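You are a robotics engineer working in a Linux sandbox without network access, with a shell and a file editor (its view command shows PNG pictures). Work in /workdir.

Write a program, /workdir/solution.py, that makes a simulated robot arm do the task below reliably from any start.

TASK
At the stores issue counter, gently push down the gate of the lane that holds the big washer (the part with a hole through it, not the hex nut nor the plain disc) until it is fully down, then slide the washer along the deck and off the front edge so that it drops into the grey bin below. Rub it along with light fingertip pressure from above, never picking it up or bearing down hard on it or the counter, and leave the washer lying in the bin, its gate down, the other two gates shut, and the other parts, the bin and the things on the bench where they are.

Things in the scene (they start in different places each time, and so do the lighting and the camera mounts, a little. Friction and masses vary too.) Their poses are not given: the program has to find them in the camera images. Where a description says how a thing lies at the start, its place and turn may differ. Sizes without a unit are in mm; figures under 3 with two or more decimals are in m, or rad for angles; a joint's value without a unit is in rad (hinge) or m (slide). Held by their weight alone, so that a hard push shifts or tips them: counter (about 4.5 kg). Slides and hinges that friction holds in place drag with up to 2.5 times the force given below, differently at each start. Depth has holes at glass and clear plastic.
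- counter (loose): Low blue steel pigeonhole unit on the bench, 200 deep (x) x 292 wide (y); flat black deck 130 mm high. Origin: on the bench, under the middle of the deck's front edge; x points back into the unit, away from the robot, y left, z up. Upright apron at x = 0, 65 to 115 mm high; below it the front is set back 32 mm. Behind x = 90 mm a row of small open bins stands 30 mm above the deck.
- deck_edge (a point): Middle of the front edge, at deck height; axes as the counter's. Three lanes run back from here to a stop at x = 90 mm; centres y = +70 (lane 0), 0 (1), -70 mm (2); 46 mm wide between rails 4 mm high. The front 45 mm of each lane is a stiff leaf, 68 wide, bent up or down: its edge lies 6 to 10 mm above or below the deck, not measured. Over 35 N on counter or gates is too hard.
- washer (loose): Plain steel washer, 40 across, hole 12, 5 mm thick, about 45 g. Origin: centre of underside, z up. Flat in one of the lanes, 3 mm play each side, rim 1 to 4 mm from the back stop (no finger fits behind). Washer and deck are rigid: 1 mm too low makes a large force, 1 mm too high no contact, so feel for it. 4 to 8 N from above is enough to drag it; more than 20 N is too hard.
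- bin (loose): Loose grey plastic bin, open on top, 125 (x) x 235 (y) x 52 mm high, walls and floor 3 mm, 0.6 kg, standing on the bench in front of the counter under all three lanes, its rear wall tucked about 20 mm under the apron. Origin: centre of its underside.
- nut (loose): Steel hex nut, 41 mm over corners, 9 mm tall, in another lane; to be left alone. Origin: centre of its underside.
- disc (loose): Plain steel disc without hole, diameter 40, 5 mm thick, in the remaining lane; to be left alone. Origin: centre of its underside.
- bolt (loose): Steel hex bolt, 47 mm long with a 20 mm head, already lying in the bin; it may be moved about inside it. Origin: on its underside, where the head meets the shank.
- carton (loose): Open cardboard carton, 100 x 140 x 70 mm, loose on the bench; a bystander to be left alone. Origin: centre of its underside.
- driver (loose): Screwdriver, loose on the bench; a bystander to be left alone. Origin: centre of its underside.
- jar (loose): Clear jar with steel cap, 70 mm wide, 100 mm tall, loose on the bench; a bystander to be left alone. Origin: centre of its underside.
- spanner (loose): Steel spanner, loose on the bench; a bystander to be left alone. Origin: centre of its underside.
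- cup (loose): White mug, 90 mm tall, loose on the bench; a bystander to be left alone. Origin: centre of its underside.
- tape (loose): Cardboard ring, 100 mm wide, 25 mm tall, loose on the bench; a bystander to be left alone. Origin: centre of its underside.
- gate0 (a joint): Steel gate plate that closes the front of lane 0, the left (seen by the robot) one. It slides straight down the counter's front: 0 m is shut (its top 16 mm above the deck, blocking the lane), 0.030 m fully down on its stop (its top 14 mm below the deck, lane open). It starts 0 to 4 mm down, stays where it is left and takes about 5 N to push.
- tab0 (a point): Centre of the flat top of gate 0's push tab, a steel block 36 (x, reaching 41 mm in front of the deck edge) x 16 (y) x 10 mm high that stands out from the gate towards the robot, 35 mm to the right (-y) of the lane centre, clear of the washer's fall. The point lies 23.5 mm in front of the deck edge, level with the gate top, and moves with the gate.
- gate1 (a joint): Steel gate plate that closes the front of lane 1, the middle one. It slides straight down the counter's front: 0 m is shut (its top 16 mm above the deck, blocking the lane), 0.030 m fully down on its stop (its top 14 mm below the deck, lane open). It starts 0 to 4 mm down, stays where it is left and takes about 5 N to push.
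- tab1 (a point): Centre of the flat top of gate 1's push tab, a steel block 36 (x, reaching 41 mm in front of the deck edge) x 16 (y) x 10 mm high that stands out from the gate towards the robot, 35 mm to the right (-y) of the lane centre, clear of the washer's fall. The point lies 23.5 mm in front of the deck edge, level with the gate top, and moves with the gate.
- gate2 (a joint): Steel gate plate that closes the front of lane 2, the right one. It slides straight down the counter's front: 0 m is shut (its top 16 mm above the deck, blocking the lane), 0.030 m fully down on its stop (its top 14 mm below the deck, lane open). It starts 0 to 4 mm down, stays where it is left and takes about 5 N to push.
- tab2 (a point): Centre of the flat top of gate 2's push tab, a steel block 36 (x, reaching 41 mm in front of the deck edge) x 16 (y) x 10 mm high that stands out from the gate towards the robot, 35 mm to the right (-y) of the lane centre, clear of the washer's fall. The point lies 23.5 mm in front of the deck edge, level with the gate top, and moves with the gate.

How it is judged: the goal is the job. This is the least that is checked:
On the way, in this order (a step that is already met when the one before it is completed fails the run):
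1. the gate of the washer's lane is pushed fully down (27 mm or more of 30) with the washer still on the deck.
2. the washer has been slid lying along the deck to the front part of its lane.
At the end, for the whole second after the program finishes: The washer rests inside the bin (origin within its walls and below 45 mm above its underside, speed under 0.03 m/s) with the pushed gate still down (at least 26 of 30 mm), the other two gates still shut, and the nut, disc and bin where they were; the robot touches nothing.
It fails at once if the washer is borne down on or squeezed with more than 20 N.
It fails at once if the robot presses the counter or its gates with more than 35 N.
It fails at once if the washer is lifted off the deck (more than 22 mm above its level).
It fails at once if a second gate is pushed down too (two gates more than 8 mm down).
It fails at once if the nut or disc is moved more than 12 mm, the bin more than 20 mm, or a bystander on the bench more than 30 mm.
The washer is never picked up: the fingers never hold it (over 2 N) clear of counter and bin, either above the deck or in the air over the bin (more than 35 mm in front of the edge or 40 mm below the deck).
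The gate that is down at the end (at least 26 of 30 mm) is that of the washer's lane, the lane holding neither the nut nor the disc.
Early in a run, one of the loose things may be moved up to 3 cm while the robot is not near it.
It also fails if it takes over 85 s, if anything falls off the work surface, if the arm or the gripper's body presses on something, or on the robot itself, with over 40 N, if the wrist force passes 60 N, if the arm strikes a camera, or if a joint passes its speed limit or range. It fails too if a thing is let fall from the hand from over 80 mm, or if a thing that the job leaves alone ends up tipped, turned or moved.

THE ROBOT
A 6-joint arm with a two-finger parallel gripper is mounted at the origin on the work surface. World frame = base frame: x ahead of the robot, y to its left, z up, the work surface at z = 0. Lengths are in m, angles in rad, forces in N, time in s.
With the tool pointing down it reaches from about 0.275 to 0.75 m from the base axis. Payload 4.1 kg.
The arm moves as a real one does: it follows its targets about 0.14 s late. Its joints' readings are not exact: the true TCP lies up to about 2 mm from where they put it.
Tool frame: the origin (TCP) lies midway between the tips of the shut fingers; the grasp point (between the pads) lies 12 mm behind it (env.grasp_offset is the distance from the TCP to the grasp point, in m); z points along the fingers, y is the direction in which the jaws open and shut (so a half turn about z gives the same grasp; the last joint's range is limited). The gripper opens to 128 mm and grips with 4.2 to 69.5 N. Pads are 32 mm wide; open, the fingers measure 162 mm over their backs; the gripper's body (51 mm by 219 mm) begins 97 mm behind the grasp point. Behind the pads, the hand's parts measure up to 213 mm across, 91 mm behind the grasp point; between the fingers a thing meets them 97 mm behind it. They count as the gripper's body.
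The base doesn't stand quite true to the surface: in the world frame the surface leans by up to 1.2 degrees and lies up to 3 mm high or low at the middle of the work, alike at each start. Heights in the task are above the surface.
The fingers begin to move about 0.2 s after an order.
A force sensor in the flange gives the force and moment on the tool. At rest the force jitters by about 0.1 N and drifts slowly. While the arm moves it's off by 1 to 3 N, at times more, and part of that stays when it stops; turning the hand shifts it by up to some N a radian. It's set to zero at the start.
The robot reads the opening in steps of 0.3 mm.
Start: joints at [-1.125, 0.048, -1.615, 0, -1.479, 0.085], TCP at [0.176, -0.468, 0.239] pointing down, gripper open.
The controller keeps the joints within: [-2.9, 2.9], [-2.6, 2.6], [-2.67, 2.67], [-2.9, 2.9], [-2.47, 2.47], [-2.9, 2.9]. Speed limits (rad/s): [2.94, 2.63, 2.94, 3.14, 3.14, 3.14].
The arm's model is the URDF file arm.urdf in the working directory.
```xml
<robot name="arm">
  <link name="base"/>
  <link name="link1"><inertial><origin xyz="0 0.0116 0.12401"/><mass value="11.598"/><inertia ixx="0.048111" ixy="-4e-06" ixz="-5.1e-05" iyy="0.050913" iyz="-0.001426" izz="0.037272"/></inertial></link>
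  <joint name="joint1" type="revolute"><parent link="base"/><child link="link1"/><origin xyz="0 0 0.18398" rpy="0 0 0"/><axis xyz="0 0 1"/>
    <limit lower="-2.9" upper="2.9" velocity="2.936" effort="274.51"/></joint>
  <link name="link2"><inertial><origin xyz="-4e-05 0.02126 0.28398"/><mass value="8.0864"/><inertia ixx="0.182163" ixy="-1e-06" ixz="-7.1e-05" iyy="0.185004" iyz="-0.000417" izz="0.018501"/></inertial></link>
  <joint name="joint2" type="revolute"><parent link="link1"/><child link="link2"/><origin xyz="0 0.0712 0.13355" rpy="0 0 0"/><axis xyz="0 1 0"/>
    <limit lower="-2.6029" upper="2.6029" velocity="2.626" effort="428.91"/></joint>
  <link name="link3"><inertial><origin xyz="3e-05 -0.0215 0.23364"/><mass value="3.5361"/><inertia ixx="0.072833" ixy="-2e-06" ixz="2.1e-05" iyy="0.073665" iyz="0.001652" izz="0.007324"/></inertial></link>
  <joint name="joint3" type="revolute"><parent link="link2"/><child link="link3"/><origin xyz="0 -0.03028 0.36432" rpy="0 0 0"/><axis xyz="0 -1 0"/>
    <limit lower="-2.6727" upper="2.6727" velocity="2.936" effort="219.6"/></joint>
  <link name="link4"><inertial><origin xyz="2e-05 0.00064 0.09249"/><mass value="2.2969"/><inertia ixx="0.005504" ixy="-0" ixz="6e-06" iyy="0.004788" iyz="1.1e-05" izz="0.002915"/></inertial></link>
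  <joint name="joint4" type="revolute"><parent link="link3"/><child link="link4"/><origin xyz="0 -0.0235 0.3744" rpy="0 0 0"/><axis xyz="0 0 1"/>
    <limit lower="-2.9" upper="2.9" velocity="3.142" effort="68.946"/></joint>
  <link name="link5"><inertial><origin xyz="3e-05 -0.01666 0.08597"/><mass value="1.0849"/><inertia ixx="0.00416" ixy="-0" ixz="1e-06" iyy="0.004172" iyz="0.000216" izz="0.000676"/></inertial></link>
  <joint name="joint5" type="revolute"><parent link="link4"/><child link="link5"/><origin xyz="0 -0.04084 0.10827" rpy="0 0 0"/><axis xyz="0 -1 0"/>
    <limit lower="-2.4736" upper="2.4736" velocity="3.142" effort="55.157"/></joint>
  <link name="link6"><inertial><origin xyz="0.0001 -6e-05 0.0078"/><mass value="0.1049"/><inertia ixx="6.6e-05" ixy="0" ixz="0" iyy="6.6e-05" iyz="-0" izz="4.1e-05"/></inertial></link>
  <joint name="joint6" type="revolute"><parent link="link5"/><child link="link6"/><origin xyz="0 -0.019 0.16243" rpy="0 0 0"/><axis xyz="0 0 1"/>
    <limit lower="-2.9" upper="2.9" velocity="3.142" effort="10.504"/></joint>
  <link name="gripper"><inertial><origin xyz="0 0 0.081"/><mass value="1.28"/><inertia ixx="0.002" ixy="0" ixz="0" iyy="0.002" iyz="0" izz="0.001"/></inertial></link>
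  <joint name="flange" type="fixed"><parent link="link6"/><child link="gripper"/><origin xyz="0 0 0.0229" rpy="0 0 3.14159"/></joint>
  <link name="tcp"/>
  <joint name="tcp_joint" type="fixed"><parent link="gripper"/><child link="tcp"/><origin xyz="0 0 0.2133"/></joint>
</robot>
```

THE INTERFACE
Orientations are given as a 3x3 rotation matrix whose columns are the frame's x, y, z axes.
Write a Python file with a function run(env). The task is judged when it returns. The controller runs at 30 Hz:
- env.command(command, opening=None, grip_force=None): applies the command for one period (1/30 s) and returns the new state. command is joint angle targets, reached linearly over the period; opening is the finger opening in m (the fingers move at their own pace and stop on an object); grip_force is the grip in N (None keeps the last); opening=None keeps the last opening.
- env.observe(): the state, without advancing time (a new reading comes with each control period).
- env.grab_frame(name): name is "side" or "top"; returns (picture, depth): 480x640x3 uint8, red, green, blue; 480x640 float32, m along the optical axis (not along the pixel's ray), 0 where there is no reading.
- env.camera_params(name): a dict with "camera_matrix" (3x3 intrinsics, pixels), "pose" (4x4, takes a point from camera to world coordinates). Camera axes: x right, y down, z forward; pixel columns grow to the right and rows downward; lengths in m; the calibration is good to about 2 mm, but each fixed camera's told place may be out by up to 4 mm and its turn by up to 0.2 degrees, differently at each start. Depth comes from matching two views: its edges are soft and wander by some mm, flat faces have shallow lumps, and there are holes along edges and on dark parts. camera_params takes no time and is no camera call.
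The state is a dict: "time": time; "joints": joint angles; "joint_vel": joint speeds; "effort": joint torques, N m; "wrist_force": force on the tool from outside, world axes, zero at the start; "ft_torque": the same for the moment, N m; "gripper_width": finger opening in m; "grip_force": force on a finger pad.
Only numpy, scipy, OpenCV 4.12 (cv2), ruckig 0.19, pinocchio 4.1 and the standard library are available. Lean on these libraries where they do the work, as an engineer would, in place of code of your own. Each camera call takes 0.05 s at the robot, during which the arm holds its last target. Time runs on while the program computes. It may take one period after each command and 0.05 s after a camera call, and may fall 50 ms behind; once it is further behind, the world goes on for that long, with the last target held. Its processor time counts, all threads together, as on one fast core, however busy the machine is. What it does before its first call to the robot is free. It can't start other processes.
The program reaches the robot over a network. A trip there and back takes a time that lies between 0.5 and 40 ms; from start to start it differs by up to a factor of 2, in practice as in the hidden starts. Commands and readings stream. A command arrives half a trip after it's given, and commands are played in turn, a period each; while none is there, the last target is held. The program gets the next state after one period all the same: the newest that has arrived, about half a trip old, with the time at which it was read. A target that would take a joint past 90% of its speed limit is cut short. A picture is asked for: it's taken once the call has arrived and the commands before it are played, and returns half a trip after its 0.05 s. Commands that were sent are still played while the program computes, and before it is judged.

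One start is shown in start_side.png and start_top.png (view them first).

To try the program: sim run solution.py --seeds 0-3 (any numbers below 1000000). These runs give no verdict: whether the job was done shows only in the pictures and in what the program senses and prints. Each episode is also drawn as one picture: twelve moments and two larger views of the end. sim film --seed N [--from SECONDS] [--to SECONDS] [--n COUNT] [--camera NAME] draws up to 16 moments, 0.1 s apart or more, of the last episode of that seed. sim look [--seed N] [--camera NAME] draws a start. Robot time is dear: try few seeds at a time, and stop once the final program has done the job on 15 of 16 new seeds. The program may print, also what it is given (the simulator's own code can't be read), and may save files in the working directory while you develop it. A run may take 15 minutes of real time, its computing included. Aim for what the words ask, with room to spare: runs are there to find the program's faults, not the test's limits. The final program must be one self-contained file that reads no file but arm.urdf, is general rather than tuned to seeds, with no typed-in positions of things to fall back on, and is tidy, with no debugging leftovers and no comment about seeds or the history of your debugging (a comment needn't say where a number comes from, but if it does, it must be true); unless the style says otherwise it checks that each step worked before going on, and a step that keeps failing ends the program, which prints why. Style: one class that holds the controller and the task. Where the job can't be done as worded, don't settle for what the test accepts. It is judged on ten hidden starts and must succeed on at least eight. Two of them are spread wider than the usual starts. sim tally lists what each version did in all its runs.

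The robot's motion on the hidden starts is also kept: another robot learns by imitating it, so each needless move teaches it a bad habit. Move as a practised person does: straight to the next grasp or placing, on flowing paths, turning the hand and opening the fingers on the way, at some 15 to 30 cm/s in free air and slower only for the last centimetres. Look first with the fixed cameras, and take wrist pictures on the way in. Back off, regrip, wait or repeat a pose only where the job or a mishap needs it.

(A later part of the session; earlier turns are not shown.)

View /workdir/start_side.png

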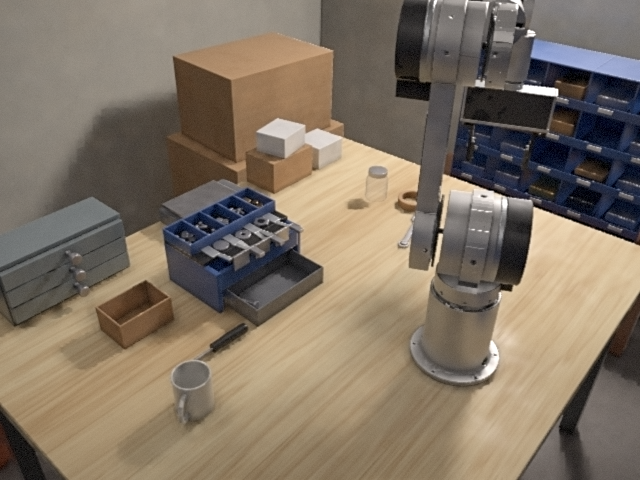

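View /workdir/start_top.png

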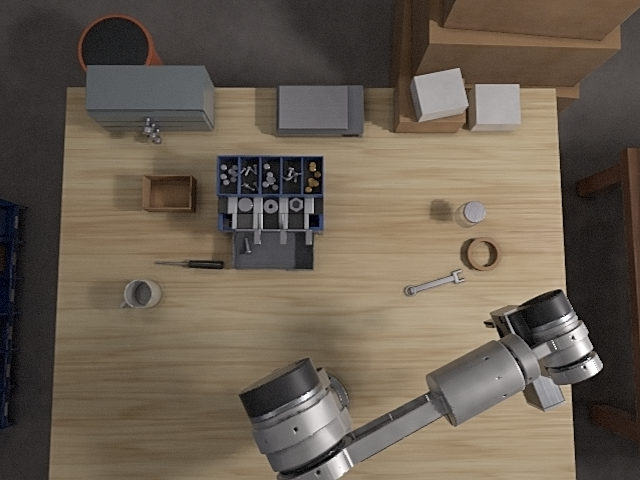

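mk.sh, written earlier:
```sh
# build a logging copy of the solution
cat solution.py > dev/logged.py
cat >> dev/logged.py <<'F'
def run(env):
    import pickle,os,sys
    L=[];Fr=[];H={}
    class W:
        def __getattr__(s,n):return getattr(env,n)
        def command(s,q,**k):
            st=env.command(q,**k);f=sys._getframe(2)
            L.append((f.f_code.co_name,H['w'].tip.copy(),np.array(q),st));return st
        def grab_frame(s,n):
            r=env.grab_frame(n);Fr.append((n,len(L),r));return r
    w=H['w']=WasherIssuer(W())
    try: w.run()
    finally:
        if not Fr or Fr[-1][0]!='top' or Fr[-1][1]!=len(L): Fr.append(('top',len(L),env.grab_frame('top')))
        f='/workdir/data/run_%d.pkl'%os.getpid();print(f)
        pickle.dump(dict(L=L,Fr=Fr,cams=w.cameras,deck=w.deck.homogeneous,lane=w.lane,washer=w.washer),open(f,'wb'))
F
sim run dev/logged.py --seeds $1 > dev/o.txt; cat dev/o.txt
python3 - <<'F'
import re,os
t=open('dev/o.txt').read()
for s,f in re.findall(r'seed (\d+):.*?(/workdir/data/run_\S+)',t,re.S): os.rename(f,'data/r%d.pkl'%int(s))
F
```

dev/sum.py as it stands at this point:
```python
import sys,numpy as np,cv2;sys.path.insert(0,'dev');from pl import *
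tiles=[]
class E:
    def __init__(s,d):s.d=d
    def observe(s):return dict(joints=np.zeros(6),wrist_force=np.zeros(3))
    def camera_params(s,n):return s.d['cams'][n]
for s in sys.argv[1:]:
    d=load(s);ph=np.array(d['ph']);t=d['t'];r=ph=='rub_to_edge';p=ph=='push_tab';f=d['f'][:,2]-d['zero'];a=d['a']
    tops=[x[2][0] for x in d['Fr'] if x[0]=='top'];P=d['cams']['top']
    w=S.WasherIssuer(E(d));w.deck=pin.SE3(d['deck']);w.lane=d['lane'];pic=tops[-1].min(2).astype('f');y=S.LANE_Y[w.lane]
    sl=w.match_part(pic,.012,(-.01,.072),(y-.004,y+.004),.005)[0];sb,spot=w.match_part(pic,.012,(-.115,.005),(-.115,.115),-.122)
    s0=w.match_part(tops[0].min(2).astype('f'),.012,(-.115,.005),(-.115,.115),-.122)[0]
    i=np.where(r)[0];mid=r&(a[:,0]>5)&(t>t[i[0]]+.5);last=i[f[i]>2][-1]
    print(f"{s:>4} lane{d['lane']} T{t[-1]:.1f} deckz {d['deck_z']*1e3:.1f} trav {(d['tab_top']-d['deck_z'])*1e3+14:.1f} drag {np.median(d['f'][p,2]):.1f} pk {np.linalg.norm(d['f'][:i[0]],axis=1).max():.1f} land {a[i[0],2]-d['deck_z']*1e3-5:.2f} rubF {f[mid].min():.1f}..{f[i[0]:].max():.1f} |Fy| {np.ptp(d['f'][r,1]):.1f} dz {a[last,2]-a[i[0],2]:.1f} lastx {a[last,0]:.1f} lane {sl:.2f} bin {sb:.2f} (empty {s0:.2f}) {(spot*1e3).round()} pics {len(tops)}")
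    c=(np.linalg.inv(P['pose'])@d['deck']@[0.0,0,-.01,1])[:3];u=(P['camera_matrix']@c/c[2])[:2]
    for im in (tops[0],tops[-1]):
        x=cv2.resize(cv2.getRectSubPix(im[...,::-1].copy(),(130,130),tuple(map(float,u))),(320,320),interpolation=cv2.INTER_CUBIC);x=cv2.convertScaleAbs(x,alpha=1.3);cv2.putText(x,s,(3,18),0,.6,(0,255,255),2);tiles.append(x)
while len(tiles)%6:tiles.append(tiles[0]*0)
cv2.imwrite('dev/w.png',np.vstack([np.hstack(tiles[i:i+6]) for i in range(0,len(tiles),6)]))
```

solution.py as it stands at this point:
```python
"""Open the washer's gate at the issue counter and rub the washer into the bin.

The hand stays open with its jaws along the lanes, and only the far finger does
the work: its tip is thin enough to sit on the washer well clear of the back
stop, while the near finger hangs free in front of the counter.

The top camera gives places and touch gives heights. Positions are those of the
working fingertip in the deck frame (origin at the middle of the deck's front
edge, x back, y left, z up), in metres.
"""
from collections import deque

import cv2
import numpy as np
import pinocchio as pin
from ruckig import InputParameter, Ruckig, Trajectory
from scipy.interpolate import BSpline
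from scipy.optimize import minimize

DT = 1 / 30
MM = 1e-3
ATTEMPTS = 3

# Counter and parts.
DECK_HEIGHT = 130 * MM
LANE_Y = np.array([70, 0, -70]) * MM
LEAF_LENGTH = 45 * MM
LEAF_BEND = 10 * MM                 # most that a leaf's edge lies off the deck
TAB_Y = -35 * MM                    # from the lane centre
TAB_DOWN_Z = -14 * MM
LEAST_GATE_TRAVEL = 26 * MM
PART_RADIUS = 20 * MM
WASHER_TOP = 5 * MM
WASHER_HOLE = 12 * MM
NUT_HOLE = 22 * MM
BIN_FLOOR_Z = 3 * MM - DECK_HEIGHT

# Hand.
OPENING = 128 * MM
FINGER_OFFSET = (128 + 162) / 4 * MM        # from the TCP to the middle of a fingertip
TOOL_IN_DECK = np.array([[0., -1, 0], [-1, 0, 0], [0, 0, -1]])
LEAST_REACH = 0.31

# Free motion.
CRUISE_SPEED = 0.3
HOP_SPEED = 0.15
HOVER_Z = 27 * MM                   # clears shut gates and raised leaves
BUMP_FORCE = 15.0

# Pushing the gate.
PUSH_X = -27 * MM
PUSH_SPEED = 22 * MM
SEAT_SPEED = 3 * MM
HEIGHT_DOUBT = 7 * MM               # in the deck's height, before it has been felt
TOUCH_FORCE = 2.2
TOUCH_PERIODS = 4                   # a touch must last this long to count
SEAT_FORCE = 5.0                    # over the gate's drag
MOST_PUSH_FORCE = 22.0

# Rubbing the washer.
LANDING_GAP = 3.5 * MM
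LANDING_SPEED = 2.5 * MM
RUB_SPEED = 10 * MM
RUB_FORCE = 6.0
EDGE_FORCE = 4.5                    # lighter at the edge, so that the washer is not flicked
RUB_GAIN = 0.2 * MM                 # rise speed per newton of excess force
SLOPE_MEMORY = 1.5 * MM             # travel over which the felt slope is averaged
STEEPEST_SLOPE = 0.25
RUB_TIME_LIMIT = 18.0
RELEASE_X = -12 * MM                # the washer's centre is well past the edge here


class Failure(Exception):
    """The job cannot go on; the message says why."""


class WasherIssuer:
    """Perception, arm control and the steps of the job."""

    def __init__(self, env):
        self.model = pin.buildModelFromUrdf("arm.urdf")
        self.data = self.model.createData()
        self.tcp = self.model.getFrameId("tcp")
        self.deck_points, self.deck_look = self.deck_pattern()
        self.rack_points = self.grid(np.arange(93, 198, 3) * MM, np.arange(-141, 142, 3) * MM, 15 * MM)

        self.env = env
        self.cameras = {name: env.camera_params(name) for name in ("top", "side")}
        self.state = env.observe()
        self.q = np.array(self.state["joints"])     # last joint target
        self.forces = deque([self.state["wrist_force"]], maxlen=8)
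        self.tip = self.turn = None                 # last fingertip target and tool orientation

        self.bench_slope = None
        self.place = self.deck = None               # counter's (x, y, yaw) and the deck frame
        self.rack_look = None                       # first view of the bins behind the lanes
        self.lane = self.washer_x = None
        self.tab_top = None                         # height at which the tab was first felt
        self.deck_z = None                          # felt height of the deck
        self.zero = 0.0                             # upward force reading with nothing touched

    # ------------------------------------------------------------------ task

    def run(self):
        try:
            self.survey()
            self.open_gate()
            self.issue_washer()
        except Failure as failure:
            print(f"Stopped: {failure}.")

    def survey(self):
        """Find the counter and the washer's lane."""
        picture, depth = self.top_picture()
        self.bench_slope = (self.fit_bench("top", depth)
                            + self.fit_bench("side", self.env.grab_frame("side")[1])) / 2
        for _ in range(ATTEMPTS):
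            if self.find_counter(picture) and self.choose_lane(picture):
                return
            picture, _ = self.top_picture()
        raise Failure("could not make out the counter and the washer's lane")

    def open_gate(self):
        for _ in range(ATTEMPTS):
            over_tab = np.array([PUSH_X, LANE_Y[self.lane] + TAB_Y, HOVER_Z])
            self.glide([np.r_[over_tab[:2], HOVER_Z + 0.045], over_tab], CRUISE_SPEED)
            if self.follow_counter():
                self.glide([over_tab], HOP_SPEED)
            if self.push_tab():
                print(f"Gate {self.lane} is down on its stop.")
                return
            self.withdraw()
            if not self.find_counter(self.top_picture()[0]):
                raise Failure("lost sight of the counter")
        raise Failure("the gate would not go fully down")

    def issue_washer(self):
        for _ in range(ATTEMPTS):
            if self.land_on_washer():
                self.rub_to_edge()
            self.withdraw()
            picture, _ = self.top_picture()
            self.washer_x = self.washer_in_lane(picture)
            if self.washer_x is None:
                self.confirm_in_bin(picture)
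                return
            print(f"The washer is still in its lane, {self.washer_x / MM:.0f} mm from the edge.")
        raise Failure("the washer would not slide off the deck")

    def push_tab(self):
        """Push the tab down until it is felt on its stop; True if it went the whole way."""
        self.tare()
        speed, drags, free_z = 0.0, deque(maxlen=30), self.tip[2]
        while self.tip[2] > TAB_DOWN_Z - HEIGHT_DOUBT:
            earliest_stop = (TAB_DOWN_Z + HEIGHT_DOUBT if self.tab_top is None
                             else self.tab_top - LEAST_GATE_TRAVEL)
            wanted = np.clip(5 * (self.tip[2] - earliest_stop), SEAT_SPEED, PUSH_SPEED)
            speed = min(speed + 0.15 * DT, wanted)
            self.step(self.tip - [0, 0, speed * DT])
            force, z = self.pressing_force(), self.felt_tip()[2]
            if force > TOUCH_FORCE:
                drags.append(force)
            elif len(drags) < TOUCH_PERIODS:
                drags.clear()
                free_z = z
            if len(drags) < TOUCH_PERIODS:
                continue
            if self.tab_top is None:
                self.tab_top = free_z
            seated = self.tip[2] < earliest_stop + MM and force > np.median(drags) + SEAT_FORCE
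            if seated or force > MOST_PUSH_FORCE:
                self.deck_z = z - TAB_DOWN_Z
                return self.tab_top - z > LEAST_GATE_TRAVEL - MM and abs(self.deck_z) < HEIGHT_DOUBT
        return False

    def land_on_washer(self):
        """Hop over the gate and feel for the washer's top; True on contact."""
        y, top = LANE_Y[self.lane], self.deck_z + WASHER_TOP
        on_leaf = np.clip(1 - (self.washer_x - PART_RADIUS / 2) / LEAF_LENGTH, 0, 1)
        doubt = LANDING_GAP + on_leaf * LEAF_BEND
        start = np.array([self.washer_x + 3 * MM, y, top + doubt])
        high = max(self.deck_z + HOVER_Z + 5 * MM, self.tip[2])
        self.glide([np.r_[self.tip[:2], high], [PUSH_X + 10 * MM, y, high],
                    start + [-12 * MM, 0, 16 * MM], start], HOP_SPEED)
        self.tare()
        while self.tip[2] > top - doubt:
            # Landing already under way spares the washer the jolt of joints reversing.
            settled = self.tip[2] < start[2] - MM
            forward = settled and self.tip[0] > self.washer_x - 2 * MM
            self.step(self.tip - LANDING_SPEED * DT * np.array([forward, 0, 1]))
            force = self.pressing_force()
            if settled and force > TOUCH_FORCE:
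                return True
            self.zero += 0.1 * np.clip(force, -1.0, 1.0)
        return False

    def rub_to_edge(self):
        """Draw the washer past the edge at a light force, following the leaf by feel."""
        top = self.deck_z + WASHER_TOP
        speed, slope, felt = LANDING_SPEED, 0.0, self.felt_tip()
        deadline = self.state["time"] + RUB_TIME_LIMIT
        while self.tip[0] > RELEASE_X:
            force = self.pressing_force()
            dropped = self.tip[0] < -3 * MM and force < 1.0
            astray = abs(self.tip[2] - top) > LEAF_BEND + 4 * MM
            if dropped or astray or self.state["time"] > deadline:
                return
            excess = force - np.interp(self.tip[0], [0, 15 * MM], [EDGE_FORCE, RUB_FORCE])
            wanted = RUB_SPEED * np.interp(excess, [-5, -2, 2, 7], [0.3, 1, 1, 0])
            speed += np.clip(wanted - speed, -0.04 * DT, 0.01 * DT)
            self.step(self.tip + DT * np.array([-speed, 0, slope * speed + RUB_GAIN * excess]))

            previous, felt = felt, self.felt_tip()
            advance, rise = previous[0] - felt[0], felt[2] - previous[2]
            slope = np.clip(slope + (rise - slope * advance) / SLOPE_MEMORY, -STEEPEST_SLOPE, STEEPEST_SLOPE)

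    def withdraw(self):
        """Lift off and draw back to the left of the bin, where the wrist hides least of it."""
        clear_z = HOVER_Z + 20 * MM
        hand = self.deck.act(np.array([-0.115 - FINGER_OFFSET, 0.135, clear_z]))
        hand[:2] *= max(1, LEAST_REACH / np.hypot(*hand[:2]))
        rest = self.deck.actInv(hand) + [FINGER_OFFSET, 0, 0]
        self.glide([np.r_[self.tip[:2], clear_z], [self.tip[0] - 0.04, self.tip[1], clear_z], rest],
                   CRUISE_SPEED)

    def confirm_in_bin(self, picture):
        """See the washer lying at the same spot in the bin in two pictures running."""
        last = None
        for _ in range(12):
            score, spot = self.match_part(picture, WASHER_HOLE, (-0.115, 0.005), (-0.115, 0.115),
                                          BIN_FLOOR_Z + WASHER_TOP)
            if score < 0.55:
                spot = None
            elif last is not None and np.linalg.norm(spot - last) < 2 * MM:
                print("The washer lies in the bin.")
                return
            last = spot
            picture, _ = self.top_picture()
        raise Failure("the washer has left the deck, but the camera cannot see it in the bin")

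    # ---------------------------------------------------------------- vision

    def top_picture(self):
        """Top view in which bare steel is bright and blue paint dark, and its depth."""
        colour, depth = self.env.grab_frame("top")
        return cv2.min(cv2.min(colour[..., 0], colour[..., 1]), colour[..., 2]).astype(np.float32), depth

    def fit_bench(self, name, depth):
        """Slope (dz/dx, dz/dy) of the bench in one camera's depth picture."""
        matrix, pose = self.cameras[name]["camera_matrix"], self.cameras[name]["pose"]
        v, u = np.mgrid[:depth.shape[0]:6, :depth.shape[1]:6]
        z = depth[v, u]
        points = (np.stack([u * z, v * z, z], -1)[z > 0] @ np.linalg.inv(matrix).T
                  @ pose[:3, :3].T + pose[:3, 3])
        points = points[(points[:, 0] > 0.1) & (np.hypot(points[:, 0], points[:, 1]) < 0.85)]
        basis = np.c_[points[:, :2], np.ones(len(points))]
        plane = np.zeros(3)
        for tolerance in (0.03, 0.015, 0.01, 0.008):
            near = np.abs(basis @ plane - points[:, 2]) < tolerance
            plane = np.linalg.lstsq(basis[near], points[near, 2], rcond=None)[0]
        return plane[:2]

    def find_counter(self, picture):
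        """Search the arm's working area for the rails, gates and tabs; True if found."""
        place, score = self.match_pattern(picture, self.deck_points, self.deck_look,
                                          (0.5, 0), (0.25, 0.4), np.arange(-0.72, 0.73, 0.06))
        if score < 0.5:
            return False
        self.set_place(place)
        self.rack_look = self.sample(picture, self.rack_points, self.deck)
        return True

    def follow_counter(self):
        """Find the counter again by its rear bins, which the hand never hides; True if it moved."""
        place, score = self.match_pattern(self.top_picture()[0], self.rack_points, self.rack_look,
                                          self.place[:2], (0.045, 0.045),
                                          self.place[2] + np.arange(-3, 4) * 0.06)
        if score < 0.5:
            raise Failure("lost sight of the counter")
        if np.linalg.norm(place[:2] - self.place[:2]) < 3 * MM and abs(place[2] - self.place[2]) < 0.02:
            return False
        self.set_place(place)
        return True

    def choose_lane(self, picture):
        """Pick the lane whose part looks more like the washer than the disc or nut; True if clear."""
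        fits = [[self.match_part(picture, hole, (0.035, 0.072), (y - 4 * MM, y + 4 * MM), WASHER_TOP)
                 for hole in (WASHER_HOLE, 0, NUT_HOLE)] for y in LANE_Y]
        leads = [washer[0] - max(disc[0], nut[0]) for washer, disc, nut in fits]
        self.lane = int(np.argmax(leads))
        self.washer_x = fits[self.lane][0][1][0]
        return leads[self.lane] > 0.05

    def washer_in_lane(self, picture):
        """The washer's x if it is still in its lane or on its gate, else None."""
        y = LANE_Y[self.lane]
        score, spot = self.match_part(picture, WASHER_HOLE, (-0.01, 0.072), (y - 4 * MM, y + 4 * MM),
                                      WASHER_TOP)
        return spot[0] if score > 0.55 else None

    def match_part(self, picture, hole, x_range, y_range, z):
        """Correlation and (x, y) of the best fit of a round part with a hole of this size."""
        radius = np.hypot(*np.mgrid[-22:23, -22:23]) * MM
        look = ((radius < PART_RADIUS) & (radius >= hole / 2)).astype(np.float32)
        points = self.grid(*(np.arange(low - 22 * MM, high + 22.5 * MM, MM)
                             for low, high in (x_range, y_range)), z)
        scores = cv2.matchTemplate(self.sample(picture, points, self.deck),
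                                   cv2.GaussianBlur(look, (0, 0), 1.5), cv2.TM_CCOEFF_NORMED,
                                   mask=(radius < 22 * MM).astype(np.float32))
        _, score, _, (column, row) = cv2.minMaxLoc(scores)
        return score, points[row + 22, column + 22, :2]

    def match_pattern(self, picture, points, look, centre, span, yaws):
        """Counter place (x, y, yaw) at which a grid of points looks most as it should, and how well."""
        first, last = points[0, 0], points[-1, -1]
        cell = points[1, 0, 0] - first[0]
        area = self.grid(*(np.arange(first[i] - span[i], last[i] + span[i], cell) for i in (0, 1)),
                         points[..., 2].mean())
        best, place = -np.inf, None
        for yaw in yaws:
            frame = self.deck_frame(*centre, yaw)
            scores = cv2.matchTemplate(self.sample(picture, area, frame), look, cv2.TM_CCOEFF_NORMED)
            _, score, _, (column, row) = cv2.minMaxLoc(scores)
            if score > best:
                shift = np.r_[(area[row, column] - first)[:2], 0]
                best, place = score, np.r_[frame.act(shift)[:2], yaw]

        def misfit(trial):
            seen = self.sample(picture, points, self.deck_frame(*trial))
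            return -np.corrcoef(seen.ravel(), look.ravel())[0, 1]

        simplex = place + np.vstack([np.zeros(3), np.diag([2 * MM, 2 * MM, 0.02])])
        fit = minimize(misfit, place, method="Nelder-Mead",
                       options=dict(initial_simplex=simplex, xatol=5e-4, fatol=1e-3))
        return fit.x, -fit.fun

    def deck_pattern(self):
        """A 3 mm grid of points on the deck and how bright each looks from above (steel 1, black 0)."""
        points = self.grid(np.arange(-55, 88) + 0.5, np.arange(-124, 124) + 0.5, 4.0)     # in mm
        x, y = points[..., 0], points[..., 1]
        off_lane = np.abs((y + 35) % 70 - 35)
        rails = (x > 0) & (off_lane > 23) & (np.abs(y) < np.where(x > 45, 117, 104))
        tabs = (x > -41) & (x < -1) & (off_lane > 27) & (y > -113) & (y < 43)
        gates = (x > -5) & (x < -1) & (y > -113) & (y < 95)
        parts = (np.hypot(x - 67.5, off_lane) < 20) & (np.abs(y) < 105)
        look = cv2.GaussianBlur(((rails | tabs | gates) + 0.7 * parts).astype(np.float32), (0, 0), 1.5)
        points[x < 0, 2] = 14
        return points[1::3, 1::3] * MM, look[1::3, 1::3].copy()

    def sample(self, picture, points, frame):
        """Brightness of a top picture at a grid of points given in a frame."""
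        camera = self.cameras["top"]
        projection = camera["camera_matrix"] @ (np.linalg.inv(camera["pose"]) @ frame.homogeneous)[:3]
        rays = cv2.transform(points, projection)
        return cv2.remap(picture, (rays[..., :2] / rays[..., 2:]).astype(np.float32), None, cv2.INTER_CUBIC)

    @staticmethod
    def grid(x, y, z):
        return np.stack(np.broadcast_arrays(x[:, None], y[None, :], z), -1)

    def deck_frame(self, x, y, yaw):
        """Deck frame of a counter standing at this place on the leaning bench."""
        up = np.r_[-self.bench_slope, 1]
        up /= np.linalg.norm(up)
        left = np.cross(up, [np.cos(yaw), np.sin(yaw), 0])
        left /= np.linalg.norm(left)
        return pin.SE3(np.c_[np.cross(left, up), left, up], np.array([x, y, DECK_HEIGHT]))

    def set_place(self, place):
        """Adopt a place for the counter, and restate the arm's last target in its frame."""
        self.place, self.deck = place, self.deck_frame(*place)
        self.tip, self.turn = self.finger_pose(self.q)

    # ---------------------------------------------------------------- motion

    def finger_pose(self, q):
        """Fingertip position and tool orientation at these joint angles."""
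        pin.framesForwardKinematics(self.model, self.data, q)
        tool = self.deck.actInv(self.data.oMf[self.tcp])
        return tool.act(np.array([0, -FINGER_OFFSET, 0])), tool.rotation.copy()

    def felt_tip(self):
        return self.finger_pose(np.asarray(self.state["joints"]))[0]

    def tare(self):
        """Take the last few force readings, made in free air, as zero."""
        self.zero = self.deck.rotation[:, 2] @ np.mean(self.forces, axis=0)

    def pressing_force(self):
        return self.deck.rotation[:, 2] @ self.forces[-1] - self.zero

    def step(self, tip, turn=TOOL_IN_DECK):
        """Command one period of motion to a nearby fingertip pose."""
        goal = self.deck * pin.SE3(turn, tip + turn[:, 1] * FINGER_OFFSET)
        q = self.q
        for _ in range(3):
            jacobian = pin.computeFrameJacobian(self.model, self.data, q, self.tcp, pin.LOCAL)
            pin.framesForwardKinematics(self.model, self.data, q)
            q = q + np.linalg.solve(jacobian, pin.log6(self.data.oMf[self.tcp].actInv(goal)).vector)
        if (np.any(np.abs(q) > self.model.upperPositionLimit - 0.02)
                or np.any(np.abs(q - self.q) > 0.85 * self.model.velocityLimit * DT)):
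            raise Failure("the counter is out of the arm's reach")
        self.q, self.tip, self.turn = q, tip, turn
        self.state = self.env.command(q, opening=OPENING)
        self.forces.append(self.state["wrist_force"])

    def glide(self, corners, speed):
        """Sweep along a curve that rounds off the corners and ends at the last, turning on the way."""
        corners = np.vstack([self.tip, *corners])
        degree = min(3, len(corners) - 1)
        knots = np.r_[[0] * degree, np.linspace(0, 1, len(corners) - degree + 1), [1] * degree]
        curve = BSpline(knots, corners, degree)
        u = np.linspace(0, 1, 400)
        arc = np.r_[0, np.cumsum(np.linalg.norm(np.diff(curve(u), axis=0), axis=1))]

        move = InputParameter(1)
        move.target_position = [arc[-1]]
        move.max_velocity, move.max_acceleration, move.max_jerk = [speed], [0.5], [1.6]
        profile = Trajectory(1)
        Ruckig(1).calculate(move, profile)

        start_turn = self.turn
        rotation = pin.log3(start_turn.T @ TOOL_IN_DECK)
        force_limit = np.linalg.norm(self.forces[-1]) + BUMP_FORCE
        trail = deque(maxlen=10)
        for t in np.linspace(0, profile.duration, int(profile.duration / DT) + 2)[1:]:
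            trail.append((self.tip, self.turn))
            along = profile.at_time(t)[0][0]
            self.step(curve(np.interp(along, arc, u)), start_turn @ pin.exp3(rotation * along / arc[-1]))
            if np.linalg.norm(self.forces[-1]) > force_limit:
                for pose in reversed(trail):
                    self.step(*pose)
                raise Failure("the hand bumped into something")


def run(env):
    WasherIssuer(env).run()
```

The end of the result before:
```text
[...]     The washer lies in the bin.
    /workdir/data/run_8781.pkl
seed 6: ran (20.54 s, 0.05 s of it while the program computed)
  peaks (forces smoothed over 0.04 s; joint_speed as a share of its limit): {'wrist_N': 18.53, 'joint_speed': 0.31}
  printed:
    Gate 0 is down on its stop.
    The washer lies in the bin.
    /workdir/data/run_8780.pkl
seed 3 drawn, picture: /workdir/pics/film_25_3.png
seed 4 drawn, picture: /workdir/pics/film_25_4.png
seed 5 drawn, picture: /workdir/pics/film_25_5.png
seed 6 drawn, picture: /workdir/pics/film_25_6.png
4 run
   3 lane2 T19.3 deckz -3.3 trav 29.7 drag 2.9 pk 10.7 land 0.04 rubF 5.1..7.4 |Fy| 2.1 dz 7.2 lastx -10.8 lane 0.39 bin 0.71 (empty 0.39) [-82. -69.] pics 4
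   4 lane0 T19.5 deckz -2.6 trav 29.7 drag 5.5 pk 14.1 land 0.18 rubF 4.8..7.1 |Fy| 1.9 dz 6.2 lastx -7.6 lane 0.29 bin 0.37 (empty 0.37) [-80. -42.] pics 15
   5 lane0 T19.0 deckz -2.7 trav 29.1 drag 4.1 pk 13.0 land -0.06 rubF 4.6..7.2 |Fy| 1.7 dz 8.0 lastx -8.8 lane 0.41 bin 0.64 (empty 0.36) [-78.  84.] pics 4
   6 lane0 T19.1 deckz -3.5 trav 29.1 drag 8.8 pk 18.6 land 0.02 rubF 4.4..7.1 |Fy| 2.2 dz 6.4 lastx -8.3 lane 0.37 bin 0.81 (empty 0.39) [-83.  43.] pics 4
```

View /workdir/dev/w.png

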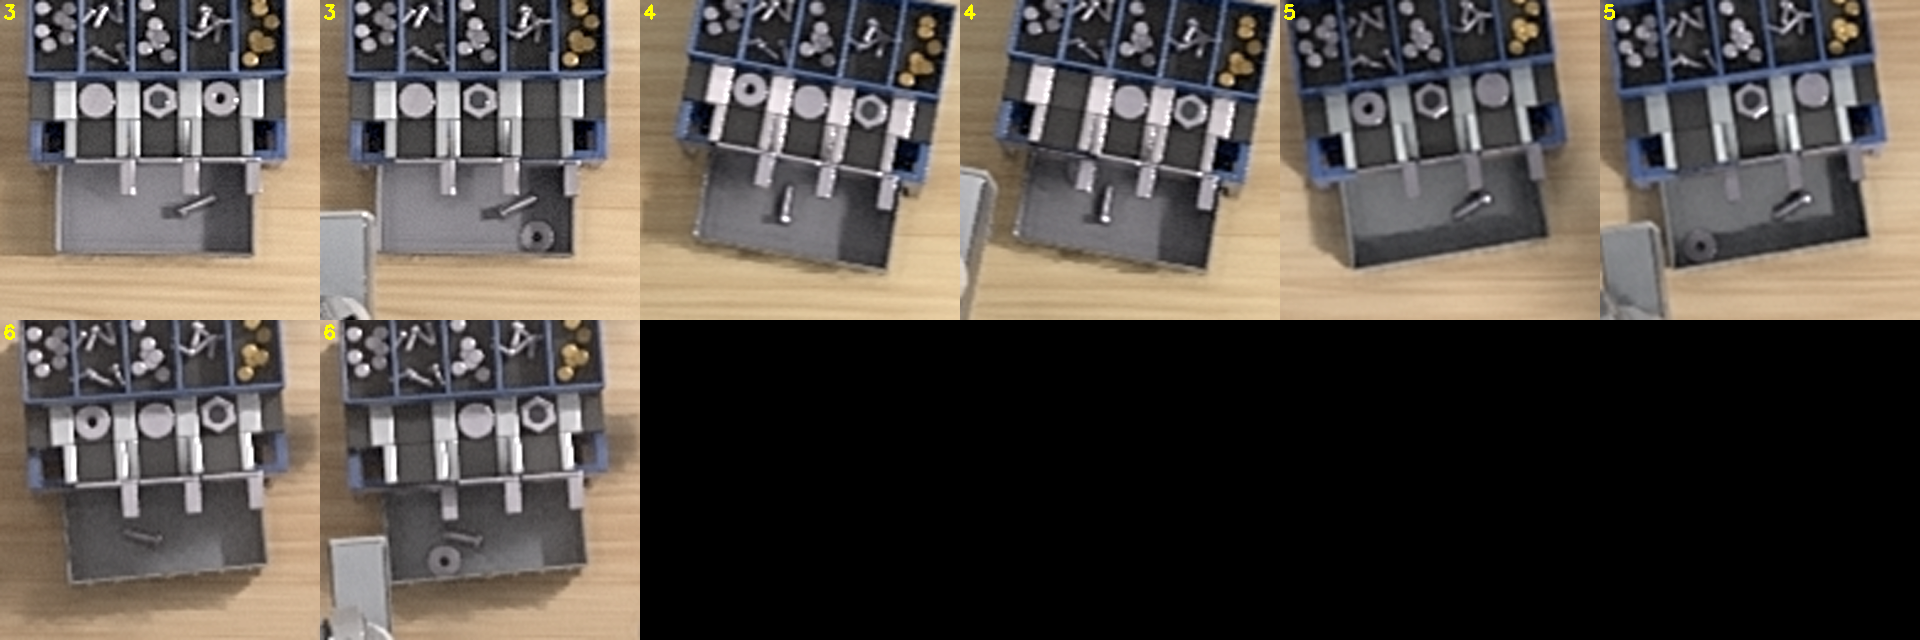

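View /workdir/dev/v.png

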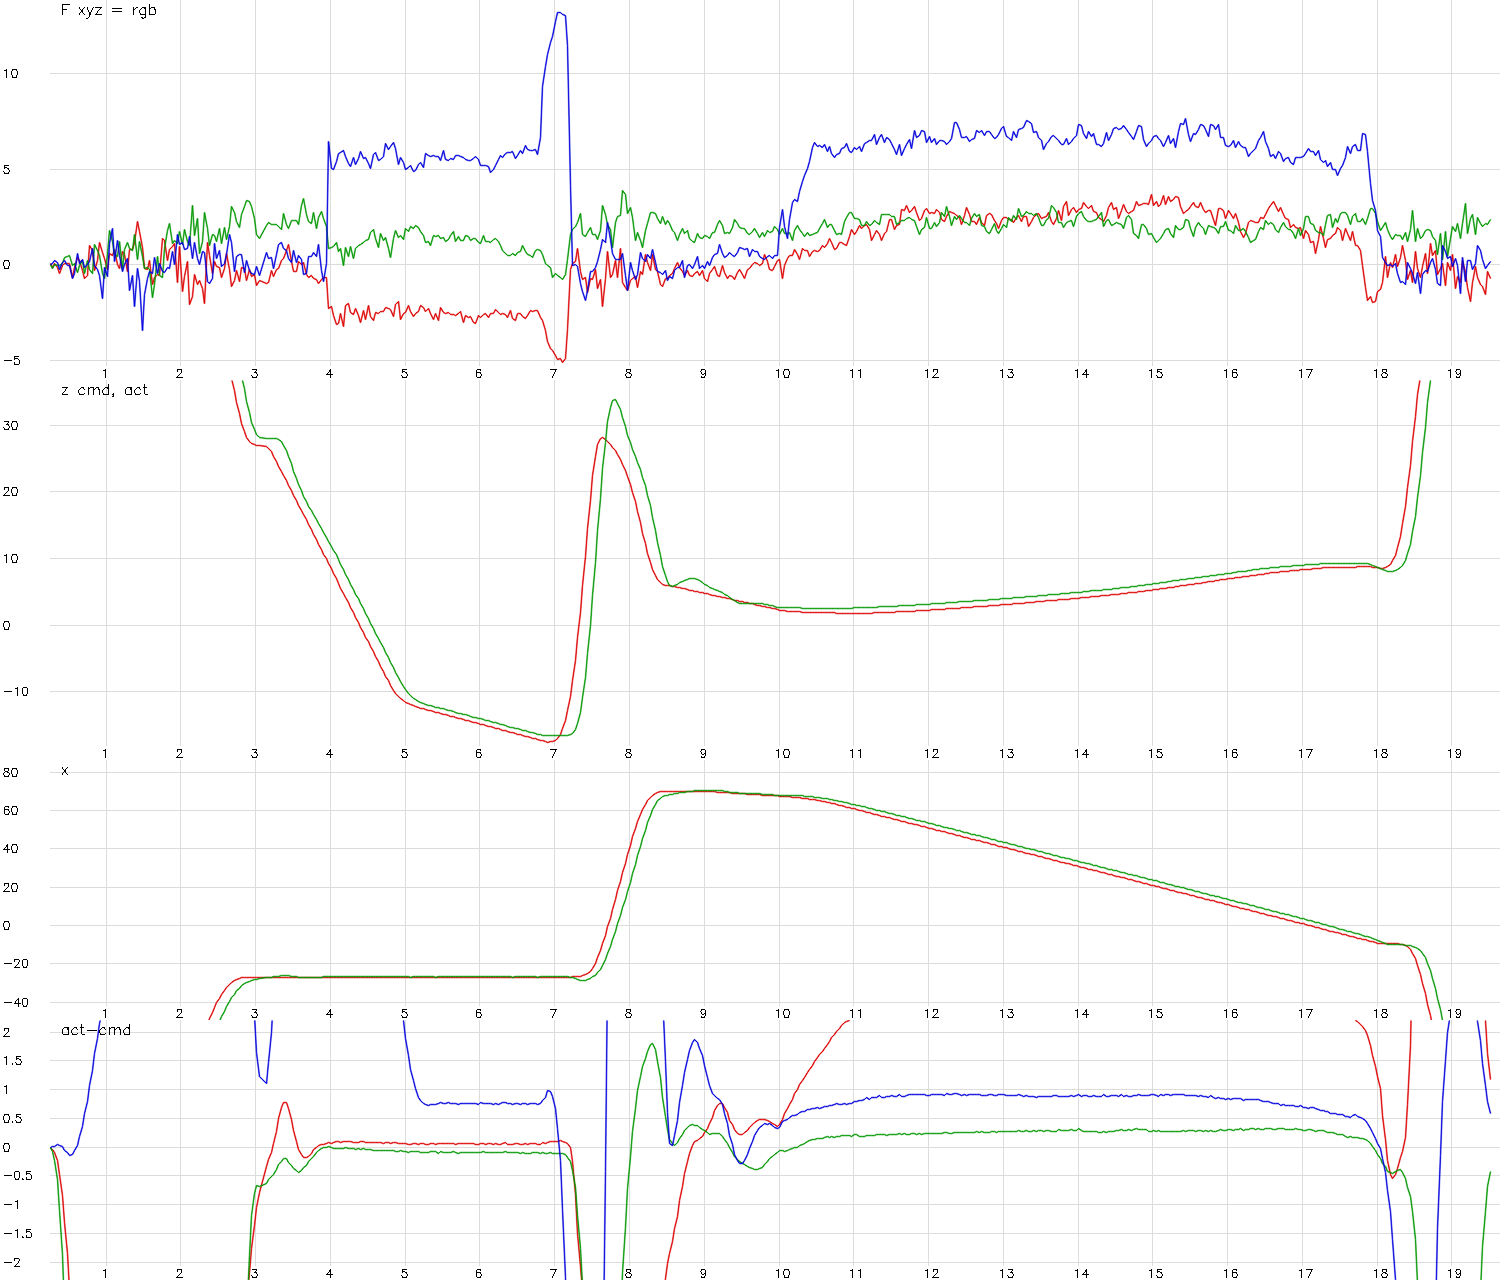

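```bash
cd /workdir; python3 -c "
import cv2;i=cv2.imread('pics/film_25_4.png');cv2.imwrite('dev/v.png',cv2.resize(i[800:1020,740:1020],None,fx=4,fy=4,interpolation=cv2.INTER_CUBIC))"
```

View /workdir/dev/v.png

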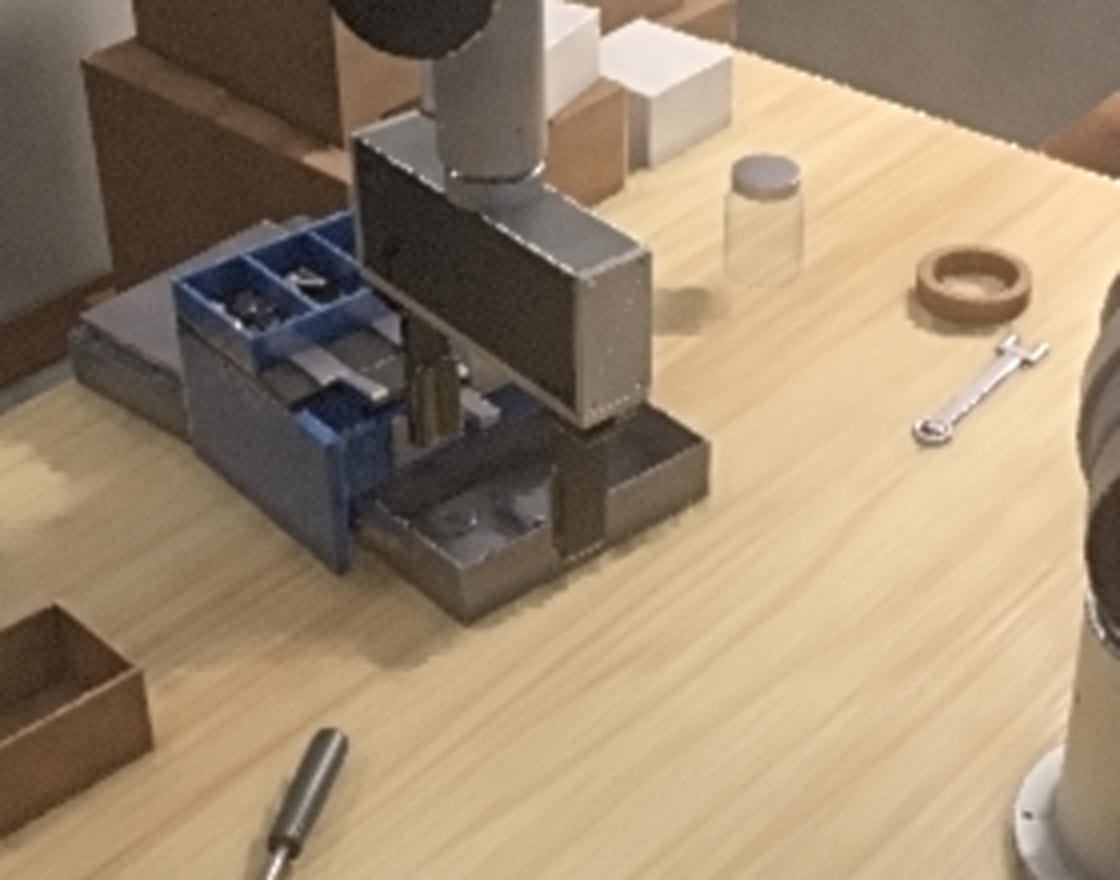

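```bash
cd /workdir; python3 - <<'E'
s=open('solution.py').read()
def rep(a,b):
    global s
    assert s.count(a)==1,a
    s=s.replace(a,b)
a=s.index("    def push_tab");b=s.index("    def land_on_washer")
s=s[:a]+'''    def push_tab(self):
        """Push the tab down until it meets something firm; True if that is at the height of its stop."""
        self.tare()
        highest_stop, lowest_stop = TAB_DOWN_Z + HEIGHT_DOUBT, TAB_DOWN_Z - HEIGHT_DOUBT
        speed, drags = 0.0, deque(maxlen=20)
        while self.tip[2] > lowest_stop - 2 * MM:
            wanted = np.clip(5 * (self.tip[2] - highest_stop + 2 * MM), SEAT_SPEED, PUSH_SPEED)
            speed = min(speed + 0.15 * DT, wanted)
            self.step(self.tip - [0, 0, speed * DT])
            force = self.pressing_force()
            drags.append(force)
            seated = self.tip[2] < highest_stop and force > np.median(drags) + SEAT_FORCE
            if seated or force > MOST_PUSH_FORCE:
                self.deck_z = self.felt_tip()[2] - TAB_DOWN_Z
                return self.deck_z < HEIGHT_DOUBT
        return False

'''+s[b:]
rep("LEAST_GATE_TRAVEL = 26 * MM\n","")
rep("SEAT_SPEED = 3 * MM","SEAT_SPEED = 4 * MM")
rep("PUSH_SPEED = 22 * MM","PUSH_SPEED = 25 * MM")
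rep("HEIGHT_DOUBT = 7 * MM ","HEIGHT_DOUBT = 6 * MM ")
rep("TOUCH_FORCE = 2.2\nTOUCH_PERIODS = 4                   # a touch must last this long to count\n","")
rep("LANDING_SPEED = 2.5 * MM\n","LANDING_SPEED = 2.5 * MM\nTOUCH_FORCE = 2.2\n")
rep("        self.tab_top = None                         # height at which the tab was first felt\n","")
a=s.index("    def confirm_in_bin");b=s.index("    # ---------------------------------------------------------------- vision")
s=s[:a]+'''    def confirm_in_bin(self, picture):
        """See the washer lying at the same spot in the bin in two pictures running."""
        last = None
        for _ in range(6):
            score, spot = self.match_part(picture, WASHER_HOLE, (-0.115, 0.005), (-0.115, 0.115),
                                          BIN_FLOOR_Z + WASHER_TOP)
            if score < GOOD_MATCH:
                spot = None
            elif last is not None and np.linalg.norm(spot - last) < 2 * MM:
                print("The washer lies in the bin.")
                return
            last = spot
            picture, _ = self.top_picture()
        print("The washer has left the deck but was not seen in the bin, part of which the tabs hide.")

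'''+s[b:]
rep("score > 0.55","score > GOOD_MATCH")
s=s.replace("score < 0.5:","score < GOOD_MATCH:")
rep("ATTEMPTS = 3\n","ATTEMPTS = 3\nGOOD_MATCH = 0.52                   # least correlation that counts as seeing a thing\n")
open('solution.py','w').write(s)
E
sed -i 's/tab_top=w.tab_top,//' dev/mk.sh; sed -i "s/ trav {(d\['tab_top'\]-d\['deck_z'\])\*1e3+14:.1f}//" dev/sum.py
sed 's#^sim run#cat dev/inj.py >> dev/logged.py; sim run#' dev/mk.sh > dev/mki.sh
cat > dev/inj.py <<'E'

_tp=WasherIssuer.top_picture;_rub=WasherIssuer.rub_to_edge;_fc=WasherIssuer.follow_counter;_n=[0,0]
def tp(s):
    p,d=_tp(s);_n[0]+=1
    return (np.roll(p,(7,-8),(0,1)),d) if _n[0]==1 else (p,d)
def rub(s):
    global RELEASE_X
    _n[1]+=1;RELEASE_X=0.022 if _n[1]==1 else -0.012
    _rub(s)
def fc(s):
    a=s.place.copy();r=_fc(s);print('moved',r,a,s.place);return r
WasherIssuer.top_picture=tp;WasherIssuer.rub_to_edge=rub;WasherIssuer.follow_counter=fc
E
bash dev/mki.sh 7-8; python3 dev/sum.py 7 8; python3 dev/pl.py 8
```

View /workdir/dev/v.png

View /workdir/dev/w.png

```text
seed 7: ran (28.57 s)
  peaks (forces smoothed over 0.04 s; joint_speed as a share of its limit): {'wrist_N': 14.34, 'joint_speed': 0.37}
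  printed:
    moved True [ 0.49487913  0.0385112  -0.10964834] [ 0.51505134  0.01721674 -0.11025116]
    Gate 2 is down on its stop.
    The washer is still in its lane, 21 mm from the edge.
    The washer has left the deck but was not seen in the bin, part of which the tabs hide.
    /workdir/data/run_12449.pkl
seed 8: ran (31.68 s)
  peaks (forces smoothed over 0.04 s; joint_speed as a share of its limit): {'wrist_N': 14.82, 'joint_speed': 0.31}
  printed:
    moved True [0.51893534 0.14473263 0.11216155] [0.53915603 0.12343814 0.11253746]
    Gate 1 is down on its stop.
    The washer is still in its lane, 20 mm from the edge.
    The washer has left the deck but was not seen in the bin, part of which the tabs hide.
    /workdir/data/run_12450.pkl
seed 7 drawn, picture: /workdir/pics/film_27_7.png
seed 8 drawn, picture: /workdir/pics/film_27_8.png
2 run
   7 lane2 T26.9 deckz -2.8 drag 5.0 pk 15.4 land 0.20 rubF 3.0..7.1 |Fy| 2.3 dz 8.3 lastx -8.6 lane 0.28 bin 0.35 (empty 0.39) [-84. -29.] pics 10
   8 lane1 T30.0 deckz -1.7 drag 5.8 pk 16.0 land 0.07 rubF 2.7..10.5 |Fy| 2.0 dz -9.7 lastx -10.4 lane 0.35 bin 0.40 (empty 0.38) [-64. -25.] pics 10
```

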